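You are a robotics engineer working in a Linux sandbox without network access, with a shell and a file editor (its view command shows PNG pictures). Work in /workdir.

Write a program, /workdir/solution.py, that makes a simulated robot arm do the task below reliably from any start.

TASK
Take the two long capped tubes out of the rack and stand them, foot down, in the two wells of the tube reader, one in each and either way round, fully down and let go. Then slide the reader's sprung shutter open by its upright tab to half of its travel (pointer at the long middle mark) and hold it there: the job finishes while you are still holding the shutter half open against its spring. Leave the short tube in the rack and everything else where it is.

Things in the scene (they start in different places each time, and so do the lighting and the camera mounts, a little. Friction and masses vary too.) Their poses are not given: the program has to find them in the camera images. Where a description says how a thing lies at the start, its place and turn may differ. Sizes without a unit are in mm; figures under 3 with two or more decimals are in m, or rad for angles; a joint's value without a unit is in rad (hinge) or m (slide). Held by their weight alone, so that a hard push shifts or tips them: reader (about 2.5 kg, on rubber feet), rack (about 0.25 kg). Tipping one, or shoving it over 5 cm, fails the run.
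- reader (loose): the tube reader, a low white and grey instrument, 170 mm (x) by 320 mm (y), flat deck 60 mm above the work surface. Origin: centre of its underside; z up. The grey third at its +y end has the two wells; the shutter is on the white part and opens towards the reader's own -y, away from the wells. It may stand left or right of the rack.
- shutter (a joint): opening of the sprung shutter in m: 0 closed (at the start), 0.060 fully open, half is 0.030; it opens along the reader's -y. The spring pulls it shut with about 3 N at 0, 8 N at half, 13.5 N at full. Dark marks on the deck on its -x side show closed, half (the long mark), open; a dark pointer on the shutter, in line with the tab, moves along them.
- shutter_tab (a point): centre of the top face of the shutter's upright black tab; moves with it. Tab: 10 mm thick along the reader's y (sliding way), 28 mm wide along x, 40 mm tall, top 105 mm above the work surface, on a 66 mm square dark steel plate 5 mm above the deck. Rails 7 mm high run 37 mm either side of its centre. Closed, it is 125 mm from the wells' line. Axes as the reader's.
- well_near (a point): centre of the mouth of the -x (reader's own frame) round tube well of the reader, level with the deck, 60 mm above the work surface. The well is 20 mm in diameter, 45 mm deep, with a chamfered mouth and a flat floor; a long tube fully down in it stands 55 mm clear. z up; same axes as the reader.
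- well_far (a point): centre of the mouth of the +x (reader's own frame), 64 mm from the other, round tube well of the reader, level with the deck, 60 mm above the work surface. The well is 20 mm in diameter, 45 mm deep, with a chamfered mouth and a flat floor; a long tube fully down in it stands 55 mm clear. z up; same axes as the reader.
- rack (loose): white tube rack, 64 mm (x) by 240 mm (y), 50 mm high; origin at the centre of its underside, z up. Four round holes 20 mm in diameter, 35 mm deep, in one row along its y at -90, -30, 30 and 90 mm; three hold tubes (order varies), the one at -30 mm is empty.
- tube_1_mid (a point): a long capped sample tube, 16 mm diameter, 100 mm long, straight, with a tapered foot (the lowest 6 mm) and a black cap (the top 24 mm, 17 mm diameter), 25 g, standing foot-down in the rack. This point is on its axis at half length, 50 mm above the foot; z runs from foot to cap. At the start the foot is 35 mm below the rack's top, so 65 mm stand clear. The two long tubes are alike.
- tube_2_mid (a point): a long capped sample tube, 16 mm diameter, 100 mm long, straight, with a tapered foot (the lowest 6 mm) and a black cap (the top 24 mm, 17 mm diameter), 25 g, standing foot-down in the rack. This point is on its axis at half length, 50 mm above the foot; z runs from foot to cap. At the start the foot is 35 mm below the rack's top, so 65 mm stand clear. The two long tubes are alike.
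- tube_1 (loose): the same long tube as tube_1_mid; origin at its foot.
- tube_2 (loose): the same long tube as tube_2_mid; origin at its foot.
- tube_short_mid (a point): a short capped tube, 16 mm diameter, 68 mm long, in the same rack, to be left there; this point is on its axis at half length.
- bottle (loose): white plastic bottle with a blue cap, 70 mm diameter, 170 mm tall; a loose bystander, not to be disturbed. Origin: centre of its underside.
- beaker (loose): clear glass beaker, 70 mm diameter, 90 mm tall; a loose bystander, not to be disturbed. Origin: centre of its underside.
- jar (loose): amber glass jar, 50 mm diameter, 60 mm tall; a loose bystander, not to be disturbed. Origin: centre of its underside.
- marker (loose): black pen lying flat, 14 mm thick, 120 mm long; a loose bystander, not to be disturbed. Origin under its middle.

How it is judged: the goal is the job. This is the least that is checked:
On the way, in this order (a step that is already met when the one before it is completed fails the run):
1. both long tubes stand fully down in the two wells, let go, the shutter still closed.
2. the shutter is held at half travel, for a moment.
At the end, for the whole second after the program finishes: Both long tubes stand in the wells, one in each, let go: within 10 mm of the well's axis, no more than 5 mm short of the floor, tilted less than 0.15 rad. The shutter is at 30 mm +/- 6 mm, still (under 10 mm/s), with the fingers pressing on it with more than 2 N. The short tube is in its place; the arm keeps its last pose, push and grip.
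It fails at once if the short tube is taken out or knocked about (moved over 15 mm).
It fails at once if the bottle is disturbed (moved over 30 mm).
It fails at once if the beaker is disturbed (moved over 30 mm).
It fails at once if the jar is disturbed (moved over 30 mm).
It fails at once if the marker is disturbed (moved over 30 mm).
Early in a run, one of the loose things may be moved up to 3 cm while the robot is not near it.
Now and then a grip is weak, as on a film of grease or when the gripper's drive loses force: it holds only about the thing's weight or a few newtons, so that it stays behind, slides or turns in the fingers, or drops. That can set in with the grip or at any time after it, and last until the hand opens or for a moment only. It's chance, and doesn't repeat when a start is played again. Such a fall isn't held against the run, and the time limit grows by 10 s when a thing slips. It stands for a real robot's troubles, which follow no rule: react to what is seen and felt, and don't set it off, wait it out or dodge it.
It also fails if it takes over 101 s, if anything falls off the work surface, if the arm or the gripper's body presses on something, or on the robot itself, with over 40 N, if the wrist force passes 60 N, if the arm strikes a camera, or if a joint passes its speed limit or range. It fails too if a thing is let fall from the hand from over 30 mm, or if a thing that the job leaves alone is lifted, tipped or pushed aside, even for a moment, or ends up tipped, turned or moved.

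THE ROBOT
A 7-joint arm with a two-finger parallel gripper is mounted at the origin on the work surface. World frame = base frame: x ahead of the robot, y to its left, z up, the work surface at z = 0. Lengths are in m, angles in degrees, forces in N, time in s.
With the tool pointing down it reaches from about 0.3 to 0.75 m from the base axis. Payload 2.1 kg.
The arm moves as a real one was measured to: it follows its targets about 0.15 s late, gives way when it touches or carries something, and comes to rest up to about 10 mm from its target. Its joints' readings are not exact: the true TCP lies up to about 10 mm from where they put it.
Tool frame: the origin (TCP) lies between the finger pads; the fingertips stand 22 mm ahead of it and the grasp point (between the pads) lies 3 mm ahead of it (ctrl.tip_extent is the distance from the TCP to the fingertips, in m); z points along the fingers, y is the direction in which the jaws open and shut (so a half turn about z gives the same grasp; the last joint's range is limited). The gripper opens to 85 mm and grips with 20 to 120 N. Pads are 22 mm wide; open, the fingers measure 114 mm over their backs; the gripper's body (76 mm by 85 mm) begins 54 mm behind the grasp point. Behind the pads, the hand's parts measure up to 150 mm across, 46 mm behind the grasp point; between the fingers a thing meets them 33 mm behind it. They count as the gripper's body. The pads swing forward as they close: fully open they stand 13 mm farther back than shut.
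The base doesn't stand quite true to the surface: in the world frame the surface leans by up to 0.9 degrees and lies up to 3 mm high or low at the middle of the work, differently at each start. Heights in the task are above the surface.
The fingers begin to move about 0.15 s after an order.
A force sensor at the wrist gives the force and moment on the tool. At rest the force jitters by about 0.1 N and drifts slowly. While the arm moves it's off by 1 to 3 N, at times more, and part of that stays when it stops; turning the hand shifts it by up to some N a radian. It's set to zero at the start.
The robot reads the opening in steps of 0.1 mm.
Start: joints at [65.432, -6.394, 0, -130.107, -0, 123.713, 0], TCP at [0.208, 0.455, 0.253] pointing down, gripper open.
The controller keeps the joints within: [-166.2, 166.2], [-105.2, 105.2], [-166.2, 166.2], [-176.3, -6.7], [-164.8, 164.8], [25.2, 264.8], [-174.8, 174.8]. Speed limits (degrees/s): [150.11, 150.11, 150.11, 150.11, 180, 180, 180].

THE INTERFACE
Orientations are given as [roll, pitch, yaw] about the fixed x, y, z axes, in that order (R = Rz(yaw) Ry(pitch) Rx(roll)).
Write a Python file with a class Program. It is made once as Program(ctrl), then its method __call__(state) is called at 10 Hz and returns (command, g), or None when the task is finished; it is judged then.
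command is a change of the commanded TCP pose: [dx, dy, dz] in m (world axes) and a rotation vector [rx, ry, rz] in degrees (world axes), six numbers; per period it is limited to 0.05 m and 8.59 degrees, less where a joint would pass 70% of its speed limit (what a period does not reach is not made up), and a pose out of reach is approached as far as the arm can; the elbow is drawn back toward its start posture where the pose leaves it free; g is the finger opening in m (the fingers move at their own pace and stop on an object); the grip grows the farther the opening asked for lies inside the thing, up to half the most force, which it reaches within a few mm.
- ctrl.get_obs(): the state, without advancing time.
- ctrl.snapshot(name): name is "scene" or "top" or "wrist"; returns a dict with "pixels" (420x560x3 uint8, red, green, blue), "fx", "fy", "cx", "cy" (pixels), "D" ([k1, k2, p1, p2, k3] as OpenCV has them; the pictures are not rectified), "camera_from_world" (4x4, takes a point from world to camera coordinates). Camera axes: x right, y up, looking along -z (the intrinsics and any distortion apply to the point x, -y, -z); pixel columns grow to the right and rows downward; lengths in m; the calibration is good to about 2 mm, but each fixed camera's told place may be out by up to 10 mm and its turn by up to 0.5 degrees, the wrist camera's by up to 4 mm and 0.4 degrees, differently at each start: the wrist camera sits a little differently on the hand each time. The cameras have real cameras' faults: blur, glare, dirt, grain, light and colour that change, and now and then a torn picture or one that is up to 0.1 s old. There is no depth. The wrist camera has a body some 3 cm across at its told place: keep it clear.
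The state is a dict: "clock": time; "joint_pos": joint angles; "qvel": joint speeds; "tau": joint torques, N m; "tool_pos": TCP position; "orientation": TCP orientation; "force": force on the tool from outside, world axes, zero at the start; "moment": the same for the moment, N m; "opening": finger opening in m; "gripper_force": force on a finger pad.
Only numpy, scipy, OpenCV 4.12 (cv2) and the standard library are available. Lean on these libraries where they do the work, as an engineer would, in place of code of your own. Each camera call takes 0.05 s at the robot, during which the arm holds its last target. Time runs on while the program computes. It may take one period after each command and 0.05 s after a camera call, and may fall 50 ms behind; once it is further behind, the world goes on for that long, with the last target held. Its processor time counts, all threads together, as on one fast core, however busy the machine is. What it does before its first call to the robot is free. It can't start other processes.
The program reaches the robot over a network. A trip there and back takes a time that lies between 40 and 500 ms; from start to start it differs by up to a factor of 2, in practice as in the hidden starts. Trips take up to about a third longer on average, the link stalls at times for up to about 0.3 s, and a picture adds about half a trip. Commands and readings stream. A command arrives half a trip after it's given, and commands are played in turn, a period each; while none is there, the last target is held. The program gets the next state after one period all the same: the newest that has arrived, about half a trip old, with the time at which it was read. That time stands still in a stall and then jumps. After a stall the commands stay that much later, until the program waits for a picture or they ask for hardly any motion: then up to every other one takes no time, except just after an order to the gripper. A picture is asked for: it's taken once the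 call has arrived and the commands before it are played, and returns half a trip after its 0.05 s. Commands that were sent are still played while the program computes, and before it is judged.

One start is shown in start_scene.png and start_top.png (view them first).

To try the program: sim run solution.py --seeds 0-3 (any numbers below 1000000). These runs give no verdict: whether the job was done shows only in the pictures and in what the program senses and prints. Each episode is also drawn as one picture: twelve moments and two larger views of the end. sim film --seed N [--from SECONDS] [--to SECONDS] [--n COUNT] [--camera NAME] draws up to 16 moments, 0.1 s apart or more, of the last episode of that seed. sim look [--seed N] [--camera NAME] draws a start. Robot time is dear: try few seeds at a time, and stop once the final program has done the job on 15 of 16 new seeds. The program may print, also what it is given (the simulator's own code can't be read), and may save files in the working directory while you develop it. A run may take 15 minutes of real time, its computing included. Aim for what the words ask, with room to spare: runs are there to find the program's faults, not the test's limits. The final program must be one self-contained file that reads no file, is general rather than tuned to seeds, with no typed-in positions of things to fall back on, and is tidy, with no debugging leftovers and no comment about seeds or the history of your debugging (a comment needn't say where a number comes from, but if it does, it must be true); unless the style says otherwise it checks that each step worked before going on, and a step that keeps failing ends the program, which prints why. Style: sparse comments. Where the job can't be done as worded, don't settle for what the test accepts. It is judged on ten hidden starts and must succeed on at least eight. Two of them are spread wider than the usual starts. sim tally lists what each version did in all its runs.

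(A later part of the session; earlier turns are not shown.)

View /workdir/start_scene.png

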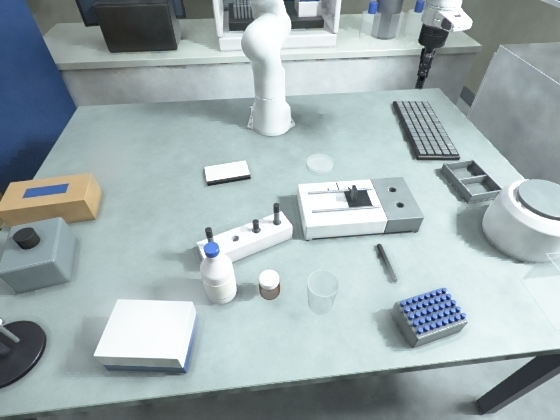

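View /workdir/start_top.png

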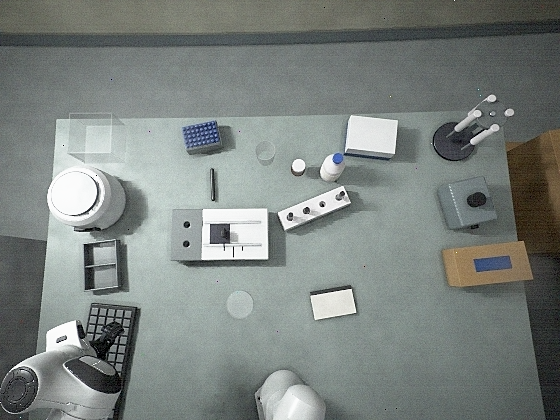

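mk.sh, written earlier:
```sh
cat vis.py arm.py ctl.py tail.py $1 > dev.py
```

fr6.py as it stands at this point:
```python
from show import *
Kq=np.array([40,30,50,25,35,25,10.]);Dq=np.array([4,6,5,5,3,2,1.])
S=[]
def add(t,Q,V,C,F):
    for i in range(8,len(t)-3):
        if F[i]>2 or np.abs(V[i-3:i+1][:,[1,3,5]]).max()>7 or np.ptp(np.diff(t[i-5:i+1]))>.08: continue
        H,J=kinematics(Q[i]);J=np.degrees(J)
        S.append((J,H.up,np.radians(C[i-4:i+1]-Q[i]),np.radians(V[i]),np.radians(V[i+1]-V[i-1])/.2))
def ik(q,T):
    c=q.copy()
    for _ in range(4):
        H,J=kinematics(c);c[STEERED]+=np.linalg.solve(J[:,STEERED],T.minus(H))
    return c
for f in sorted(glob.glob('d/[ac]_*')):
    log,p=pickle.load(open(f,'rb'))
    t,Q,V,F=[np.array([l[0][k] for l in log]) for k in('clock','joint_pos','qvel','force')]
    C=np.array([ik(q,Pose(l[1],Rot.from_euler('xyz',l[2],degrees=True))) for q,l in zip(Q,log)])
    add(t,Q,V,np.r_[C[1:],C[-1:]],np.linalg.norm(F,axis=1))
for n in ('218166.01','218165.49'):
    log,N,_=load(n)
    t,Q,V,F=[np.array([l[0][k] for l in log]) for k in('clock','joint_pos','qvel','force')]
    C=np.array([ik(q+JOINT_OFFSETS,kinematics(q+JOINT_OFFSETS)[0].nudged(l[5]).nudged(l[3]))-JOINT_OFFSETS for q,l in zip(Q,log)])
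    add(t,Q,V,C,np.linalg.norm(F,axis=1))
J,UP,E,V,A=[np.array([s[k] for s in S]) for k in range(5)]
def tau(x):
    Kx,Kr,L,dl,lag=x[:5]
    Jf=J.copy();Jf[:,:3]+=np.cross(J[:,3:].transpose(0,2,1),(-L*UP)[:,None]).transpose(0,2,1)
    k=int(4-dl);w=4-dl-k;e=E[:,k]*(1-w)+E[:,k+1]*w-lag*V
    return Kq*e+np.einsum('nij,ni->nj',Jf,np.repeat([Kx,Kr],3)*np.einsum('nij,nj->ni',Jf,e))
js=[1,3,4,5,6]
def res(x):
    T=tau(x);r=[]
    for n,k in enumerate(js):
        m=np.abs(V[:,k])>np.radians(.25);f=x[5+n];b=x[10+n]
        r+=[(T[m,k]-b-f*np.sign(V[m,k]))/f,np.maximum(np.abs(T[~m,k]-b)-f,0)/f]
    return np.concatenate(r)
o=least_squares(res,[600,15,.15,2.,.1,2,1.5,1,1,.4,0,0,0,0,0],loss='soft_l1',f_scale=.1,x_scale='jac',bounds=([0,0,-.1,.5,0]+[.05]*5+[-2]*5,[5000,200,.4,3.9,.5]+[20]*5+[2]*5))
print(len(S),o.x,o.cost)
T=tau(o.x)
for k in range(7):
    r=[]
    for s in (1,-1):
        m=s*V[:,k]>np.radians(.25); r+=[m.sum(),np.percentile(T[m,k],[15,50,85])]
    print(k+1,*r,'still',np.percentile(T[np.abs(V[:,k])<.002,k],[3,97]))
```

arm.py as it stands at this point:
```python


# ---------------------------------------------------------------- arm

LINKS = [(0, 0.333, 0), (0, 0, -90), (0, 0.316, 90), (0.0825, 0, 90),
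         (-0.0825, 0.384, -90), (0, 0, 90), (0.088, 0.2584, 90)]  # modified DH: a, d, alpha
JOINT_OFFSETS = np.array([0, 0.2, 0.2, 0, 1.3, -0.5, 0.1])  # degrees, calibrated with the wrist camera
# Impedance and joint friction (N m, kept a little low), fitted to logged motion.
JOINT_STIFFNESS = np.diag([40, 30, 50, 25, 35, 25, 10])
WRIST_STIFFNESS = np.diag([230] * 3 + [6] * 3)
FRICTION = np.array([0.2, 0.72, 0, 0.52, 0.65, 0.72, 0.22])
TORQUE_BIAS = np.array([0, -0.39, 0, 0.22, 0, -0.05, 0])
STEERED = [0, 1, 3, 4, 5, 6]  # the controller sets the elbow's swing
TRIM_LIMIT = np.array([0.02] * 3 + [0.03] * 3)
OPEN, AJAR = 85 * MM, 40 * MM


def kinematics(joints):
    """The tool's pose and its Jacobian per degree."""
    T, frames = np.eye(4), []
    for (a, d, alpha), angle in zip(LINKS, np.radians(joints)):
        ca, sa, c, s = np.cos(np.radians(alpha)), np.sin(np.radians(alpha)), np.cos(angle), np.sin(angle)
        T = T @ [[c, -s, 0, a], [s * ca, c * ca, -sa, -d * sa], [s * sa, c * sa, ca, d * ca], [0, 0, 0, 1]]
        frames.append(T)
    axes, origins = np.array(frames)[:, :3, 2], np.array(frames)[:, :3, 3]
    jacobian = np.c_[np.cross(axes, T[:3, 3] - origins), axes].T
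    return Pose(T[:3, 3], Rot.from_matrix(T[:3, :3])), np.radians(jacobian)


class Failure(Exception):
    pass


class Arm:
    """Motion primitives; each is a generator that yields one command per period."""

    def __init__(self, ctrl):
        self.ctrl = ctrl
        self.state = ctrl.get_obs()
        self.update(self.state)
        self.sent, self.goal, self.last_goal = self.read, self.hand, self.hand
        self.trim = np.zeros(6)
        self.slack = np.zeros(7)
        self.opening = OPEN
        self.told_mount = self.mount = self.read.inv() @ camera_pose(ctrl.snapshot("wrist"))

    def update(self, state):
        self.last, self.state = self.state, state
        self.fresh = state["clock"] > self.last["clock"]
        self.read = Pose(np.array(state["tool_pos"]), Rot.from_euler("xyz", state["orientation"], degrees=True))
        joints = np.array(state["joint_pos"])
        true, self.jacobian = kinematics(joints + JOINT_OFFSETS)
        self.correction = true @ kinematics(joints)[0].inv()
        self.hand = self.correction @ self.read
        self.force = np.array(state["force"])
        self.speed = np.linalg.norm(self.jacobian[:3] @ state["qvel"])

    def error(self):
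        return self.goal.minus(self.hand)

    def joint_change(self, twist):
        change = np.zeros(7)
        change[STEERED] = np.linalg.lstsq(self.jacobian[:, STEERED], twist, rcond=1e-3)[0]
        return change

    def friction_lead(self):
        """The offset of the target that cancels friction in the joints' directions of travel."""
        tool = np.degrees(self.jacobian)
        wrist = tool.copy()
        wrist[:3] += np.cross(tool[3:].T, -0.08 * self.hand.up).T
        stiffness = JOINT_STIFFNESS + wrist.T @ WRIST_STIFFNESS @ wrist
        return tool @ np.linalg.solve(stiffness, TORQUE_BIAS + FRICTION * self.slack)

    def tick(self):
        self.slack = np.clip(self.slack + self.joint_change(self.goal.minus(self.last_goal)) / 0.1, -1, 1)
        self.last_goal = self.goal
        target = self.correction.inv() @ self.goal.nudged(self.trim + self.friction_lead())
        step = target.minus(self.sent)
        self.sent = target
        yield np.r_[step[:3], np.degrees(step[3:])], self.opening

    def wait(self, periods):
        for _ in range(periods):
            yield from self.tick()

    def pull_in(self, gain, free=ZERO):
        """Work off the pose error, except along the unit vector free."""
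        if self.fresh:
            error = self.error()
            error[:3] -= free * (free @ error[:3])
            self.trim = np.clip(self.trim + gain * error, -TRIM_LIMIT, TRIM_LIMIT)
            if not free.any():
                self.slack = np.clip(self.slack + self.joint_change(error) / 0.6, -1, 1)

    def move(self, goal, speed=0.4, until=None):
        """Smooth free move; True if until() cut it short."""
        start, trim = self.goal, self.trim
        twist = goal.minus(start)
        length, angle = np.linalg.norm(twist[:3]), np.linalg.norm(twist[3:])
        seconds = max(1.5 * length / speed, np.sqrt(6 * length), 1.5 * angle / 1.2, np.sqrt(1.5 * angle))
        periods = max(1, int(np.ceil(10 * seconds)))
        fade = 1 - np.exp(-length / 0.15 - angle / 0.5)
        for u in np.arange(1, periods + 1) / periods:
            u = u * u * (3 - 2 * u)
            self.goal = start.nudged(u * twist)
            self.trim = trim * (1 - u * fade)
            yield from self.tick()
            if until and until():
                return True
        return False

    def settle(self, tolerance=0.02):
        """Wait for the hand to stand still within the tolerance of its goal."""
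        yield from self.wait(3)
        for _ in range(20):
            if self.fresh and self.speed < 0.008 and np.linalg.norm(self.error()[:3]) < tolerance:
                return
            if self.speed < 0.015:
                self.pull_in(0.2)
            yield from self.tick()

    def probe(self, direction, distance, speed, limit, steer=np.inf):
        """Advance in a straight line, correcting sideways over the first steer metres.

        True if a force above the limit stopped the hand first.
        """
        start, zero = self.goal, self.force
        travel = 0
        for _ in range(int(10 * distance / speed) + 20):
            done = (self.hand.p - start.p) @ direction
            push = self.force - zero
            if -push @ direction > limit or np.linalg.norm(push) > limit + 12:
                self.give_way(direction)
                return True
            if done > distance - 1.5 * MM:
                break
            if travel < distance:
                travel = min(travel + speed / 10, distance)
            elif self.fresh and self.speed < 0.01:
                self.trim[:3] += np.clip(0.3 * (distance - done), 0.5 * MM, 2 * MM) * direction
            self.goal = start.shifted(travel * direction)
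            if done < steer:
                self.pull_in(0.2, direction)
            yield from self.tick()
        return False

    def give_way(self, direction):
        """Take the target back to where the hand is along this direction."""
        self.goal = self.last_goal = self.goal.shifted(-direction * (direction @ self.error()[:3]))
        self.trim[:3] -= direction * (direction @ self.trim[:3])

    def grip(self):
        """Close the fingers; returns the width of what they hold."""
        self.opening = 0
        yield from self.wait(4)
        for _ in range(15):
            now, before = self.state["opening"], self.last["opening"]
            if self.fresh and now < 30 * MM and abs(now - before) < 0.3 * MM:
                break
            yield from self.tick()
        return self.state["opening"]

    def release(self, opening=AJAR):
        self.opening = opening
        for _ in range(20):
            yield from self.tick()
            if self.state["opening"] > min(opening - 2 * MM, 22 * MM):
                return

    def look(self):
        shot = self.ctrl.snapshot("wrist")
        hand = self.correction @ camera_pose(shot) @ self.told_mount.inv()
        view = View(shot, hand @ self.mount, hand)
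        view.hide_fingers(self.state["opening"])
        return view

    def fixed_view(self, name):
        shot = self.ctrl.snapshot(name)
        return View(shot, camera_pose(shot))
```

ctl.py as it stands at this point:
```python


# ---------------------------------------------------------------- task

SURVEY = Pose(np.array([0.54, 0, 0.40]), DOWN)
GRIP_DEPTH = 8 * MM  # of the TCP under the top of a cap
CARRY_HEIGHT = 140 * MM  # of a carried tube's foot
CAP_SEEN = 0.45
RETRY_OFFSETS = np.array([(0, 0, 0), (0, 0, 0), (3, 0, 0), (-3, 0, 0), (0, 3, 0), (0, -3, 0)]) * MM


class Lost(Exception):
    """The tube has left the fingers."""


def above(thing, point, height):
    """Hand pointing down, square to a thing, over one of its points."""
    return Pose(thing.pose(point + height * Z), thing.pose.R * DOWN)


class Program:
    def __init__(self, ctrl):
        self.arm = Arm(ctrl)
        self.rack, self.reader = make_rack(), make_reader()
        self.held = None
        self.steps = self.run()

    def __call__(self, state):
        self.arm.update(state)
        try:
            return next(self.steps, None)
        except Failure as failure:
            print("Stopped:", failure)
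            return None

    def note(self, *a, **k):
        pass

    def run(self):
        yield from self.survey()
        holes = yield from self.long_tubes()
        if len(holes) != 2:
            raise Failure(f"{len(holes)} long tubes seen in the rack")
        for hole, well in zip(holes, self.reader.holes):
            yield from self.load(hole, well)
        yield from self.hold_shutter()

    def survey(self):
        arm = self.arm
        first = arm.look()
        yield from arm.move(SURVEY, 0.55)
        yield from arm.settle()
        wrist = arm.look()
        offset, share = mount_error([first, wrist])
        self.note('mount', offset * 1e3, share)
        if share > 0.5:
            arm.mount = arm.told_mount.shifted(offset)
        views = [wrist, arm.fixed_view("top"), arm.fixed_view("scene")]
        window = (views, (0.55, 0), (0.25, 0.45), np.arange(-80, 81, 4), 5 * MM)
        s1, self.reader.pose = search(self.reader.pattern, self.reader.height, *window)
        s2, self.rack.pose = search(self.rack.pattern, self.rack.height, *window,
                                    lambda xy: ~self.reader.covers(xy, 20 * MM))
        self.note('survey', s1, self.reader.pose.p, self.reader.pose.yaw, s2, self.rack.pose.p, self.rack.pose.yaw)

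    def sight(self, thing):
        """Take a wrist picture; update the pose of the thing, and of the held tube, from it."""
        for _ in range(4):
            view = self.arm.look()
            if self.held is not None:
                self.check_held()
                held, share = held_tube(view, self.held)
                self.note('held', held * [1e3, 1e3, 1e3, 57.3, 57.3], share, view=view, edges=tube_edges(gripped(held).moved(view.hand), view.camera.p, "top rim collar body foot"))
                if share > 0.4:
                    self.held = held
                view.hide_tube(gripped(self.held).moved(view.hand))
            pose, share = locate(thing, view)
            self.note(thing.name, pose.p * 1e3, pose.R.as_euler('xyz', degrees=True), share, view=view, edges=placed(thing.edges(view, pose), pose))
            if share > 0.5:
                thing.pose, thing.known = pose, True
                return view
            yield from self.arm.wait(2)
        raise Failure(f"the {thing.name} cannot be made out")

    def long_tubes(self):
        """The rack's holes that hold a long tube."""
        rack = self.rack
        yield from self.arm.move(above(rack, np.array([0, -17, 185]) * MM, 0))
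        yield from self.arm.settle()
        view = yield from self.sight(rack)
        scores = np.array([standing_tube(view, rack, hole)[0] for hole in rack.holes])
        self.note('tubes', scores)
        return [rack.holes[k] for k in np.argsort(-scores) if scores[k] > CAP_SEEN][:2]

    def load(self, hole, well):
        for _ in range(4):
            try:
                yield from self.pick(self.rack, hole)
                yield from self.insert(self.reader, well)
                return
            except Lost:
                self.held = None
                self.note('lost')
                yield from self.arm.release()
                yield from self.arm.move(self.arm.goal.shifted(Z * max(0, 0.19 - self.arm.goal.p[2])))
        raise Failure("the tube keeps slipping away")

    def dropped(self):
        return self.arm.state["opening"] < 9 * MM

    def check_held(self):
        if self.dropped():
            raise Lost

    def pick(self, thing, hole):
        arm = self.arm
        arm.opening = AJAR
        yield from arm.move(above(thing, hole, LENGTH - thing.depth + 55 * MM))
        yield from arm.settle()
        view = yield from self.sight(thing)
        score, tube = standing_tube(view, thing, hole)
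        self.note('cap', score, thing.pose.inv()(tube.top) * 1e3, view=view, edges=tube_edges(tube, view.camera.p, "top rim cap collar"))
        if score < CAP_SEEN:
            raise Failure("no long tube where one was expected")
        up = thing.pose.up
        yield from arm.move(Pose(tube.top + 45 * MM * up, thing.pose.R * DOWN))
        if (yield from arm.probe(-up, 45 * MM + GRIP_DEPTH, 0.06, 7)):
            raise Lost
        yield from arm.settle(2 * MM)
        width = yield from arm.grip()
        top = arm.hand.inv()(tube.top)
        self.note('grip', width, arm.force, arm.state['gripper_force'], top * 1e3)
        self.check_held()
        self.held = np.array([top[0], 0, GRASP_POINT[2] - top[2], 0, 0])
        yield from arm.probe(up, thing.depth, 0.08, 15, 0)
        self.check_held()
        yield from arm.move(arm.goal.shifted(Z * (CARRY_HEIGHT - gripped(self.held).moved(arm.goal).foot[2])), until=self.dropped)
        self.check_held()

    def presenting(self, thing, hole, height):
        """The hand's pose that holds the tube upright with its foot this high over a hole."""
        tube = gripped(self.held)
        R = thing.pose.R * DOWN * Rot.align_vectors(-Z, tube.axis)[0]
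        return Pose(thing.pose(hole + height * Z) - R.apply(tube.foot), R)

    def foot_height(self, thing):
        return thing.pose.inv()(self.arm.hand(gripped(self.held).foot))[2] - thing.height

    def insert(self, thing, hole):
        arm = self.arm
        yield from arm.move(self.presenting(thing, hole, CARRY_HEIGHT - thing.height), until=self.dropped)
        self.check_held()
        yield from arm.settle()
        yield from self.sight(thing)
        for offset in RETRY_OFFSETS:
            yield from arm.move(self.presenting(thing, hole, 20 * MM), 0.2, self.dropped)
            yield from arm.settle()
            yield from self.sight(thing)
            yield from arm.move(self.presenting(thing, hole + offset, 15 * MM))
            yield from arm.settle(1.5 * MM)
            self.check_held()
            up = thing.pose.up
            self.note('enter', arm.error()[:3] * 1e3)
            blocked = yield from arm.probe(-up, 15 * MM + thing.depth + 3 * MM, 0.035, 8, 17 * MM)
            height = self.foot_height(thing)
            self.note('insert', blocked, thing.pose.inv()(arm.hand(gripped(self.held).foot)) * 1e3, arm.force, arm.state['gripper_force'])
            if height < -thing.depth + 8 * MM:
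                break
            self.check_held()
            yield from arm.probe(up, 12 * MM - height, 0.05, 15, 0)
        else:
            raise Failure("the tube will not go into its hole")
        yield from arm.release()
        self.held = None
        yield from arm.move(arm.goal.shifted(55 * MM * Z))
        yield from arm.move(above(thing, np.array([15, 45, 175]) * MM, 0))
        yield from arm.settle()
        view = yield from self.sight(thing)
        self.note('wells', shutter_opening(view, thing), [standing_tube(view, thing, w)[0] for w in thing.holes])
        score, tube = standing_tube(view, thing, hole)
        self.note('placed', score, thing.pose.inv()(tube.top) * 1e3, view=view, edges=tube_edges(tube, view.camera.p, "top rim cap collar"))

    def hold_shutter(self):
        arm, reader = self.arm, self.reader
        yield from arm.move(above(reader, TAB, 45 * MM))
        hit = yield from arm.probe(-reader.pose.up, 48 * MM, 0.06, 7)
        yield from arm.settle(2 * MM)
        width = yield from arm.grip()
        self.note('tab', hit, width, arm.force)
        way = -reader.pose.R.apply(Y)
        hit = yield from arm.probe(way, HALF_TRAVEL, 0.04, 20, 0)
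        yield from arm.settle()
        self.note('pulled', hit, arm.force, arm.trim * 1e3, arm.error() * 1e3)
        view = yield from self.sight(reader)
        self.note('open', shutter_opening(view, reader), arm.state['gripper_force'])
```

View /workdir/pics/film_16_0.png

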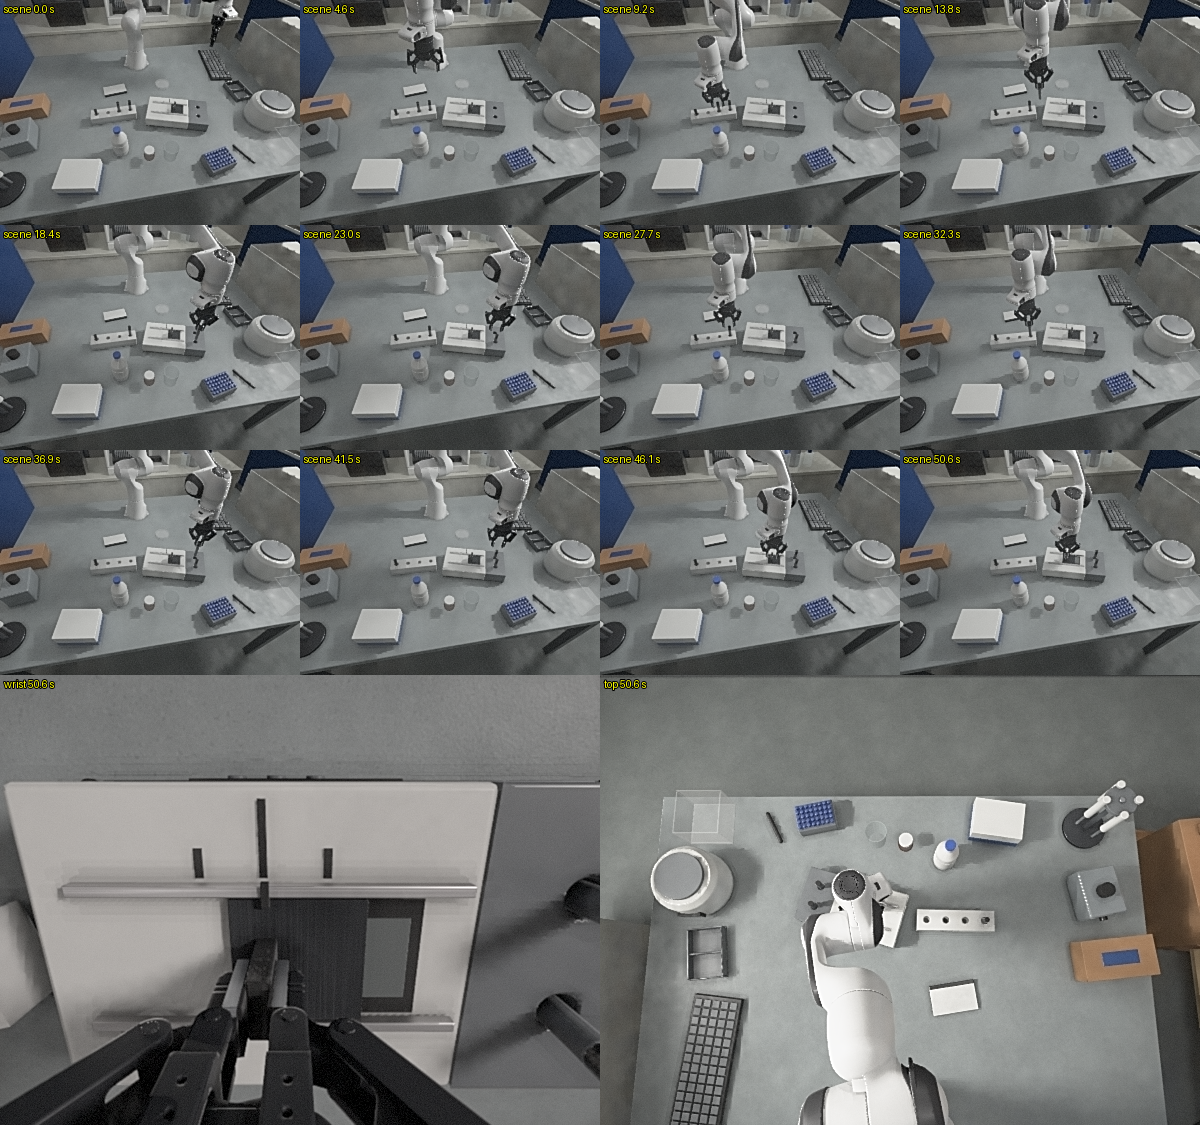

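```bash
cd /workdir; python3 - <<'E'
s=open('fr6.py').read()
s=s.replace(".max()>7",".max()>14")
s=s.replace("e=E[:,k]*(1-w)+E[:,k+1]*w-lag*V","e=E[:,k]*(1-w)+E[:,k+1]*w")
s=s.replace("return Kq*e+","B=np.zeros(7);B[js]=x[15:20]\n    return -B*V+Kq*e+")
s=s.replace("0,0,0,0,0],loss","0,0,0,0,0,0,0,0,0,0],loss").replace("[-2]*5,","[-2]*5+[-20]*5,").replace("[2]*5))","[2]*5+[20]*5))")
s=s.replace("m=np.abs(V[:,k])>np.radians(.25);f","m=np.abs(V[:,k])>np.radians(.25);ok=np.abs(V[:,k])<np.radians(14);f").replace("(T[m,k]-b-f*np.sign(V[m,k]))/f","((T[:,k]-b-f*np.sign(V[:,k]))/f)[m&ok]")
open('fr7.py','w').write(s)
E
python3 fr7.py
```

```text
1297 [369.72   9.77   0.1    3.73   0.     1.24   1.52   1.34   0.97   0.37  -0.56   0.82   0.06  -0.06  -0.04  -2.45  -9.41 -19.99  -0.07   0.61] 43.73229848213722
1 174 [-1.09 -0.09  0.09] 574 [-0.22  0.12  0.68] still [-2.45  1.17]
2 252 [0.44 0.59 0.81] 258 [-1.97 -1.7  -1.55] still [-1.68  0.44]
3 553 [-0.85 -0.36 -0.05] 280 [-0.44  0.47  2.11] still [-0.55  0.57]
4 214 [0.92 1.34 2.75] 312 [-0.92 -0.49 -0.16] still [-0.32  1.43]
5 164 [0.89 1.3  1.77] 82 [-1.66 -1.09 -0.7 ] still [-0.92  1.16]
6 378 [0.79 0.89 0.99] 85 [-1.07 -0.97 -0.89] still [-0.5   0.91]
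7 204 [0.22 0.45 1.93] 332 [-0.89 -0.39 -0.26] still [-0.42  0.27]
```

```bash
cd /workdir; python3 - <<'E'
s=open('arm.py').read()
s=s.replace("# Impedance and joint friction (N m, kept a little low), fitted to logged motion.","# The wrist's stiffness and the joints' friction (N m) are fitted to logged motion.")
s=s.replace("[0.2, 0.72, 0, 0.52, 0.65, 0.72, 0.22]","[0.2, 0.85, 0, 0.6, 0.72, 0.88, 0.25]")
s=s.replace("""            if not free.any():
                self.slack = np.clip(self.slack + self.joint_change(error) / 0.6, -1, 1)
""","")
a=s.index("    def settle");b=s.index("    def probe")
s=s[:a]+'''    def settle(self):
        """Wait for the hand to stand still."""
        yield from self.wait(3)
        for _ in range(15):
            if self.fresh and self.speed < 0.008 and np.linalg.norm(self.error()[:3]) < 12 * MM:
                return
            yield from self.tick()

    def centre(self, direction, tolerance):
        """Work off the error across a direction of travel."""
        for _ in range(15):
            if self.speed < 0.015 and np.linalg.norm(np.cross(self.error()[:3], direction)) < tolerance:
                return
            self.pull_in(0.25, direction)
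            yield from self.tick()

'''+s[b:]
s=s.replace("""            if -push @ direction > limit or np""","""            stalled = travel == distance and self.speed < 0.004
            if -push @ direction > (limit / 2 if stalled else limit) or np""")
s=s.replace("def pull_in(self, gain, free=ZERO)","def pull_in(self, gain, free)")
open('arm.py','w').write(s)
s=open('ctl.py').read()
s=s.replace("yield from arm.settle(2 * MM)\n        width = yield from arm.grip()\n        top","yield from arm.centre(up, 2 * MM)\n        width = yield from arm.grip()\n        top")
s=s.replace("yield from arm.settle(2 * MM)","yield from arm.centre(reader.pose.up, 2 * MM)")
s=s.replace("        yield from arm.probe(up, thing.depth, 0.08, 15, 0)","        arm.trim[:] = 0\n        yield from arm.probe(up, thing.depth, 0.05, 15)")
s=s.replace("""            yield from arm.move(self.presenting(thing, hole + offset, 15 * MM))
            yield from arm.settle(1.5 * MM)
            self.check_held()
            up = thing.pose.up
""","""            up = thing.pose.up
            yield from arm.move(self.presenting(thing, hole + offset, 20 * MM))
            yield from arm.probe(-up, 14 * MM, 0.025, 8)
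            yield from arm.centre(up, 1.2 * MM)
            self.check_held()
""").replace("15 * MM + thing.depth + 3 * MM, 0.035, 8, 17 * MM","6 * MM + thing.depth + 3 * MM, 0.035, 9, 8 * MM").replace("self.presenting(thing, hole, 20 * MM), 0.2","self.presenting(thing, hole, 24 * MM), 0.2")
open('ctl.py','w').write(s)
E
sh mk.sh; sim run dev.py --seeds 5-8 | tee o.txt
```

```text
seed 5: ran (47.79 s, 0.31 s of it while the program computed)
  peaks (forces smoothed over 0.04 s; joint_speed as a share of its limit): {'wrist_N': 9.89, 'joint_speed': 0.29}
  printed:
    id 219667.57_52
    2.9 mount [ 3.09  0.64 -0.31] 0.907
    2.9 survey 0.822 [ 0.49 -0.28  0.  ] -8.0 0.689 [0.51 0.13 0.  ] -16.0
    5.4 rack [504.22 138.3    2.32] [  0.1   -0.05 -16.22] 0.8247
    5.4 tubes [0.93 0.08 0.26 0.91]
    6.7 rack [503.95 137.8    2.9 ] [  0.12  -0.06 -16.18] 0.9
    6.7 cap 0.9371 [ -0.41 -90.64 115.03]
    9.2 grip 0.0149 [ 0.71 -0.22  1.27] 58.3911 [ -0.95   0.93 -11.36]
    10.2 lost
    12.1 rack [503.97 137.76   2.82] [  0.14  -0.05 -16.19] 0.8421
    12.1 cap 0.9311 [ -0.47 -90.53 115.02]
    14.6 grip 0.0149 [ 0.61 -0.44  0.58] 58.388 [ -1.26   1.05 -11.49]
    18.2 held [-0.29 -0.19 13.84 -0.1   0.06] 0.7945
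    18.2 reader [ 460.86 -267.53   -3.55] [-0.02  0.19 -7.7 ] 0.9058
    19.6 held [ 0.28 -0.25 13.16  0.35  0.34] 0.9315
    19.6 reader [ 460.56 -267.64   -3.79] [-0.    0.27 -7.83] 0.8631
    21.6 enter [ 0.17 -1.04  2.27]
    23.1 insert True [ 33.06 109.89  17.67] [-1.8   0.91 10.56] 59.6694
    25.2 reader [ 460.57 -267.61   -3.56] [ 0.15  0.38 -7.77] 0.8391
    25.2 wells (np.float64(-0.00025), np.float64(0.868802562383763)) [np.float64(0.9271377734386274), np.float64(0.5322230434204344)]
    25.2 placed 0.9271 [ 31.92 108.66 115.01]
    27.6 rack [503.71 138.3    3.06] [  0.17  -0.06 -16.18] 0.9492
    27.6 cap 0.9372 [ -0.23  89.08 115.03]
    30.2 grip 0.015 [ 0.47 -0.34  1.23] 58.3836 [ -1.15   0.44 -11.91]
    33.8 held [-0.34 -0.08 14.04  0.29  0.11] 0.9041
    33.8 reader [ 460.02 -267.43   -3.14] [ 0.17  0.41 -7.96] 0.9506
    35.0 held [ 0.11 -0.05 13.39  0.58  0.2 ] 0.8493
    35.0 reader [ 461.31 -266.91   -2.83] [ 0.13  0.41 -7.62] 0.8491
    36.3 enter [ 1.09 -0.54  2.76]
    38.2 insert False [-31.45 109.71  12.58] [ 0.13 -0.21  0.69] 10.1702
    40.7 reader [ 460.42 -267.45   -3.62] [ 0.23  0.48 -7.7 ] 0.8386
    40.7 wells (np.float64(-0.00025), np.float64(0.8743007027090144)) [np.float64(0.916843708848647), np.float64(0.7737265863243431)]
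    40.7 placed 0.7737 [-30.84 108.94 115.01]
    43.6 tab False 0.009 [-1.71 -0.15  3.12]
    46.3 pulled False [ 0.86  7.93 -3.19] [  0.95 -13.12  -0.07   3.44  -6.2    1.73] [ -1.94   0.7    3.48 -18.63  -2.25  -3.05]
    46.3 reader [ 460.51 -267.78   -4.62] [ 0.41  0.44 -7.47] 0.8011
    46.3 open (np.float64(0.029500000000000002), np.float64(0.9348461730337961)) 60.5112
seed 6: ran (48.08 s, 0.1 s of it while the program computed)
  peaks (forces smoothed over 0.04 s; joint_speed as a share of its limit): {'wrist_N': 10.41, 'joint_speed': 0.27}
  printed:
    id 219667.55_11
    3.0 mount [0.4  0.94 4.74] 0.936
    3.0 survey 0.7083 [0.65 0.1  0.  ] -4.0 0.8658 [ 0.66 -0.24  0.  ] -16.0
    6.1 rack [ 655.47 -239.04    2.97] [ -0.05  -0.12 -15.15] 0.9091
    6.1 tubes [0.89 0.11 0.85 0.34]
    7.7 rack [ 655.29 -239.29    2.54] [ -0.11  -0.14 -15.25] 0.9481
    7.7 cap 0.8579 [  1.08 -89.55 114.98]
    10.1 grip 0.015 [ 0.19 -0.39  0.65] 58.4227 [ -1.37   0.09 -11.78]
    14.9 held [-1.06 -0.03 14.    0.52  0.09] 0.8493
    14.9 reader [644.34  95.83   2.92] [-0.12  0.54 -4.24] 0.9095
    16.2 held [-0.65  0.03 13.51  0.82  0.01] 0.9178
    16.2 reader [644.33  95.97   2.85] [-0.18  0.68 -4.3 ] 0.8556
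    18.7 enter [1.14 0.22 2.97]
    20.5 insert True [ 34.53 110.4   15.17] [-2.51 -1.41  6.63] 59.0832
    22.8 reader [643.91  96.26   3.18] [-0.15  0.81 -4.35] 0.8813
    22.8 wells (np.float64(-0.0005), np.float64(0.8995235188723029)) [np.float64(0.8685245826280664), np.float64(0.436530952642898)]
    22.8 placed 0.8685 [ 34.05 109.59 115.  ]
    25.2 rack [ 655.68 -238.42    3.09] [ -0.1   -0.16 -15.25] 0.9805
    25.2 cap 0.8934 [  0.99  30.14 114.98]
    27.6 grip 0.0149 [ 0.52 -0.63  0.2 ] 58.3769 [ -0.8    0.45 -11.55]
    31.7 held [-0.25 -0.08 13.57  0.68 -0.12] 0.9178
    31.7 reader [646.49  96.07   2.77] [-0.18  0.8  -3.93] 0.9375
    32.9 held [ 0.03  0.09 13.15  0.77 -0.11] 0.9041
    32.9 reader [643.99  96.55   3.35] [-0.19  0.81 -4.11] 0.9182
    35.1 enter [ 0.94 -0.05  2.25]
    36.9 insert True [-30.82 110.64  14.51] [-1.12 -0.73  9.86] 59.8085
    39.1 reader [643.95  96.09   2.64] [-0.16  0.82 -4.21] 0.8402
    39.1 wells (np.float64(-0.0005), np.float64(0.8731049561002912)) [np.float64(0.8760728555962612), np.float64(0.7687042949666865)]
    39.1 placed 0.7687 [-31.68 110.46 115.  ]
    43.4 tab False 0.0091 [1.06 0.09 1.86]
    46.5 pulled False [ 2.02  6.41 -6.43] [ -6.06 -14.21   3.14 -17.51  30.   -19.69] [-0.34  1.48  3.7  -3.96 -6.45 16.53]
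    46.5 reader [642.83  90.55   2.11] [ 0.09  0.2  -4.67] 0.8917
    46.5 open (np.float64(0.025750000000000002), np.float64(0.8665711484152185)) 59.9008
seed 7: ran (45.52 s, 0.21 s of it while the program computed)
  peaks (forces smoothed over 0.04 s; joint_speed as a share of its limit): {'wrist_N': 10.2, 'joint_speed': 0.27}
  printed:
    id 219667.85_12
    2.9 mount [ 0.03 -1.27  2.47] 0.9942
    2.9 survey 0.8209 [ 0.56 -0.29  0.  ] -8.0 0.7008 [0.45 0.17 0.  ] 28.0
    5.7 rack [452.18 170.46   3.94] [ 0.03 -0.34 28.23] 0.8571
    5.7 tubes [0.92 0.01 0.32 0.9 ]
    7.0 rack [451.95 169.75   4.6 ] [ 0.  -0.4 28.2] 0.9091
    7.0 cap 0.915 [ -1.05 -90.4  115.  ]
    9.5 grip 0.0149 [-0.14 -0.24  0.08] 58.3873 [ -1.2    0.34 -11.47]
    13.4 held [-0.35 -0.14 12.69 -0.82  0.24] 0.7808
    13.4 reader [ 549.95 -302.3    -1.93] [ 0.14  0.16 -9.49] 0.9361
    14.9 held [ 0.13  0.05 12.06 -0.52  0.3 ] 0.863
    14.9 reader [ 549.78 -302.57   -2.37] [ 0.2   0.16 -9.51] 0.9133
    17.1 enter [ 1.1  -0.33  2.21]
    18.8 insert True [ 32.88 109.58  17.05] [-2.52  0.32  7.17] 59.1712
    21.0 reader [ 549.33 -302.03   -1.98] [ 0.37  0.24 -9.32] 0.8512
    21.0 wells (np.float64(-0.00025), np.float64(0.9203117410651125)) [np.float64(0.8923640961149812), np.float64(0.5199911311608583)]
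    21.0 placed 0.8924 [ 32.11 108.36 115.  ]
    24.0 rack [452.21 170.57   5.88] [ 0.01 -0.42 28.3 ] 0.9565
    24.0 cap 0.9084 [ -0.91  89.59 115.02]
    26.4 grip 0.0149 [-0.43 -0.11  1.26] 58.3862 [ -1.42   0.58 -11.51]
    30.5 held [-0.87 -0.01 13.2  -0.77  0.42] 0.9041
    30.5 reader [ 549.89 -301.73   -1.66] [ 0.39  0.27 -9.47] 0.9268
    31.8 held [-0.62  0.03 12.68 -0.55  0.3 ] 0.8904
    31.8 reader [ 548.88 -301.33   -1.2 ] [ 0.41  0.27 -9.55] 0.8785
    34.5 enter [-2.26  0.64  2.79]
    36.2 insert True [-33.32 109.09  15.27] [-0.67 -0.05 12.74] 60.1312
    38.4 reader [ 549.21 -301.94   -2.03] [ 0.49  0.27 -9.24] 0.8148
    38.4 wells (np.float64(-0.00025), np.float64(0.9300231310817616)) [np.float64(0.9074285290755715), np.float64(0.7939249800212084)]
    38.4 placed 0.7939 [-33.42 108.55 115.02]
    41.2 tab False 0.0091 [-2.21 -0.57  2.75]
    43.9 pulled False [ 0.82  7.09 -6.34] [ -0.07 -10.65   2.68   5.06  -2.77  -0.08] [ -2.04  -1.13   3.32 -17.57  -1.81   1.71]
    43.9 reader [ 548.45 -302.2    -2.02] [ 0.5   0.16 -9.17] 0.8313
    43.9 open (np.float64(0.028), np.float64(0.9060009181194071)) 60.5526
seed 8: ran (45.53 s, 0.11 s of it while the program computed)
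  peaks (forces smoothed over 0.04 s; joint_speed as a share of its limit): {'wrist_N': 8.75, 'joint_speed': 0.43}
  printed:
    id 219667.68_55
    2.9 mount [-0.63 -1.72  2.49] 0.9128
    2.9 survey 0.7617 [0.66 0.14 0.  ] 8.0 0.8062 [ 0.45 -0.1   0.  ] 12.0
    5.7 rack [ 443.64 -104.7     1.98] [ 0.02 -0.16 12.8 ] 0.9091
    5.7 tubes [0.28 0.06 0.93 0.91]
    7.1 rack [ 443.47 -104.48    1.68] [ 0.05 -0.21 12.83] 0.9156
    7.1 cap 0.9204 [  0.35  29.65 114.98]
    9.5 grip 0.0149 [-0.45  1.35  0.99] 58.38 [ -1.35  -0.1  -11.16]
    13.7 held [-0.56 -0.08 12.92  0.23  0.54] 0.863
    13.7 reader [646.76 141.28  -0.66] [-0.07  0.47  9.73] 0.8789
    15.1 held [-0.05  0.01 12.28  0.5   0.44] 0.9178
    15.1 reader [646.65 141.22  -0.63] [-0.1   0.62  9.6 ] 0.7778
    17.6 enter [0.67 0.59 2.19]
    19.4 insert True [ 33.71 110.25  15.69] [-1.08  0.73  5.42] 59.0084
    21.9 reader [646.47 141.47   0.13] [-0.05  0.74  9.72] 0.8676
    21.9 wells (np.float64(-0.00025), np.float64(0.9215461654585583)) [np.float64(0.9146536387021021), np.float64(0.5331351871990494)]
    21.9 placed 0.9147 [ 33.18 109.31 114.99]
    24.0 rack [ 443.42 -104.04    2.72] [ 0.06 -0.23 12.66] 0.9655
    24.0 cap 0.9024 [  0.37  89.73 114.98]
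    26.4 grip 0.0149 [-0.13  0.98  0.58] 58.3833 [ -1.43   0.01 -11.24]
    30.4 held [-0.85 -0.1  12.82  0.07  0.34] 0.8219
    30.4 reader [646.25 141.66   0.18] [-0.04  0.81  9.61] 0.908
    31.7 held [-0.21  0.05 11.91  0.34  0.36] 0.8767
    31.7 reader [645.52 142.01   1.22] [-0.03  0.83  9.54] 0.9083
    33.9 enter [ 0.67 -0.28  2.21]
    35.6 insert True [-30.82 110.19  13.66] [-1.92  0.06 10.92] 60.0017
    37.8 reader [646.44 141.42  -0.01] [-0.03  0.89  9.74] 0.8273
    37.8 wells (np.float64(0.0), np.float64(0.9018302821033759)) [np.float64(0.9104244042745927), np.float64(0.8390800795037909)]
    37.8 placed 0.8391 [-31.59 110.02 115.  ]
    40.8 tab False 0.009 [-2.35 -0.95  2.34]
    43.9 pulled False [-1.63  7.37 -3.64] [  5.33 -11.06   1.41   1.34   9.28  -2.29] [ -0.35   2.24   1.28 -10.51   9.94   1.41]
    43.9 reader [650.54 132.89  -0.21] [-0.14  0.23  9.82] 0.8182
    43.9 open (np.float64(0.024), np.float64(0.7699135569829019)) 60.4164
seed 5 drawn, picture: /workdir/pics/film_20_5.png
seed 6 drawn, picture: /workdir/pics/film_20_6.png
seed 7 drawn, picture: /workdir/pics/film_20_7.png
seed 8 drawn, picture: /workdir/pics/film_20_8.png
4 run
```

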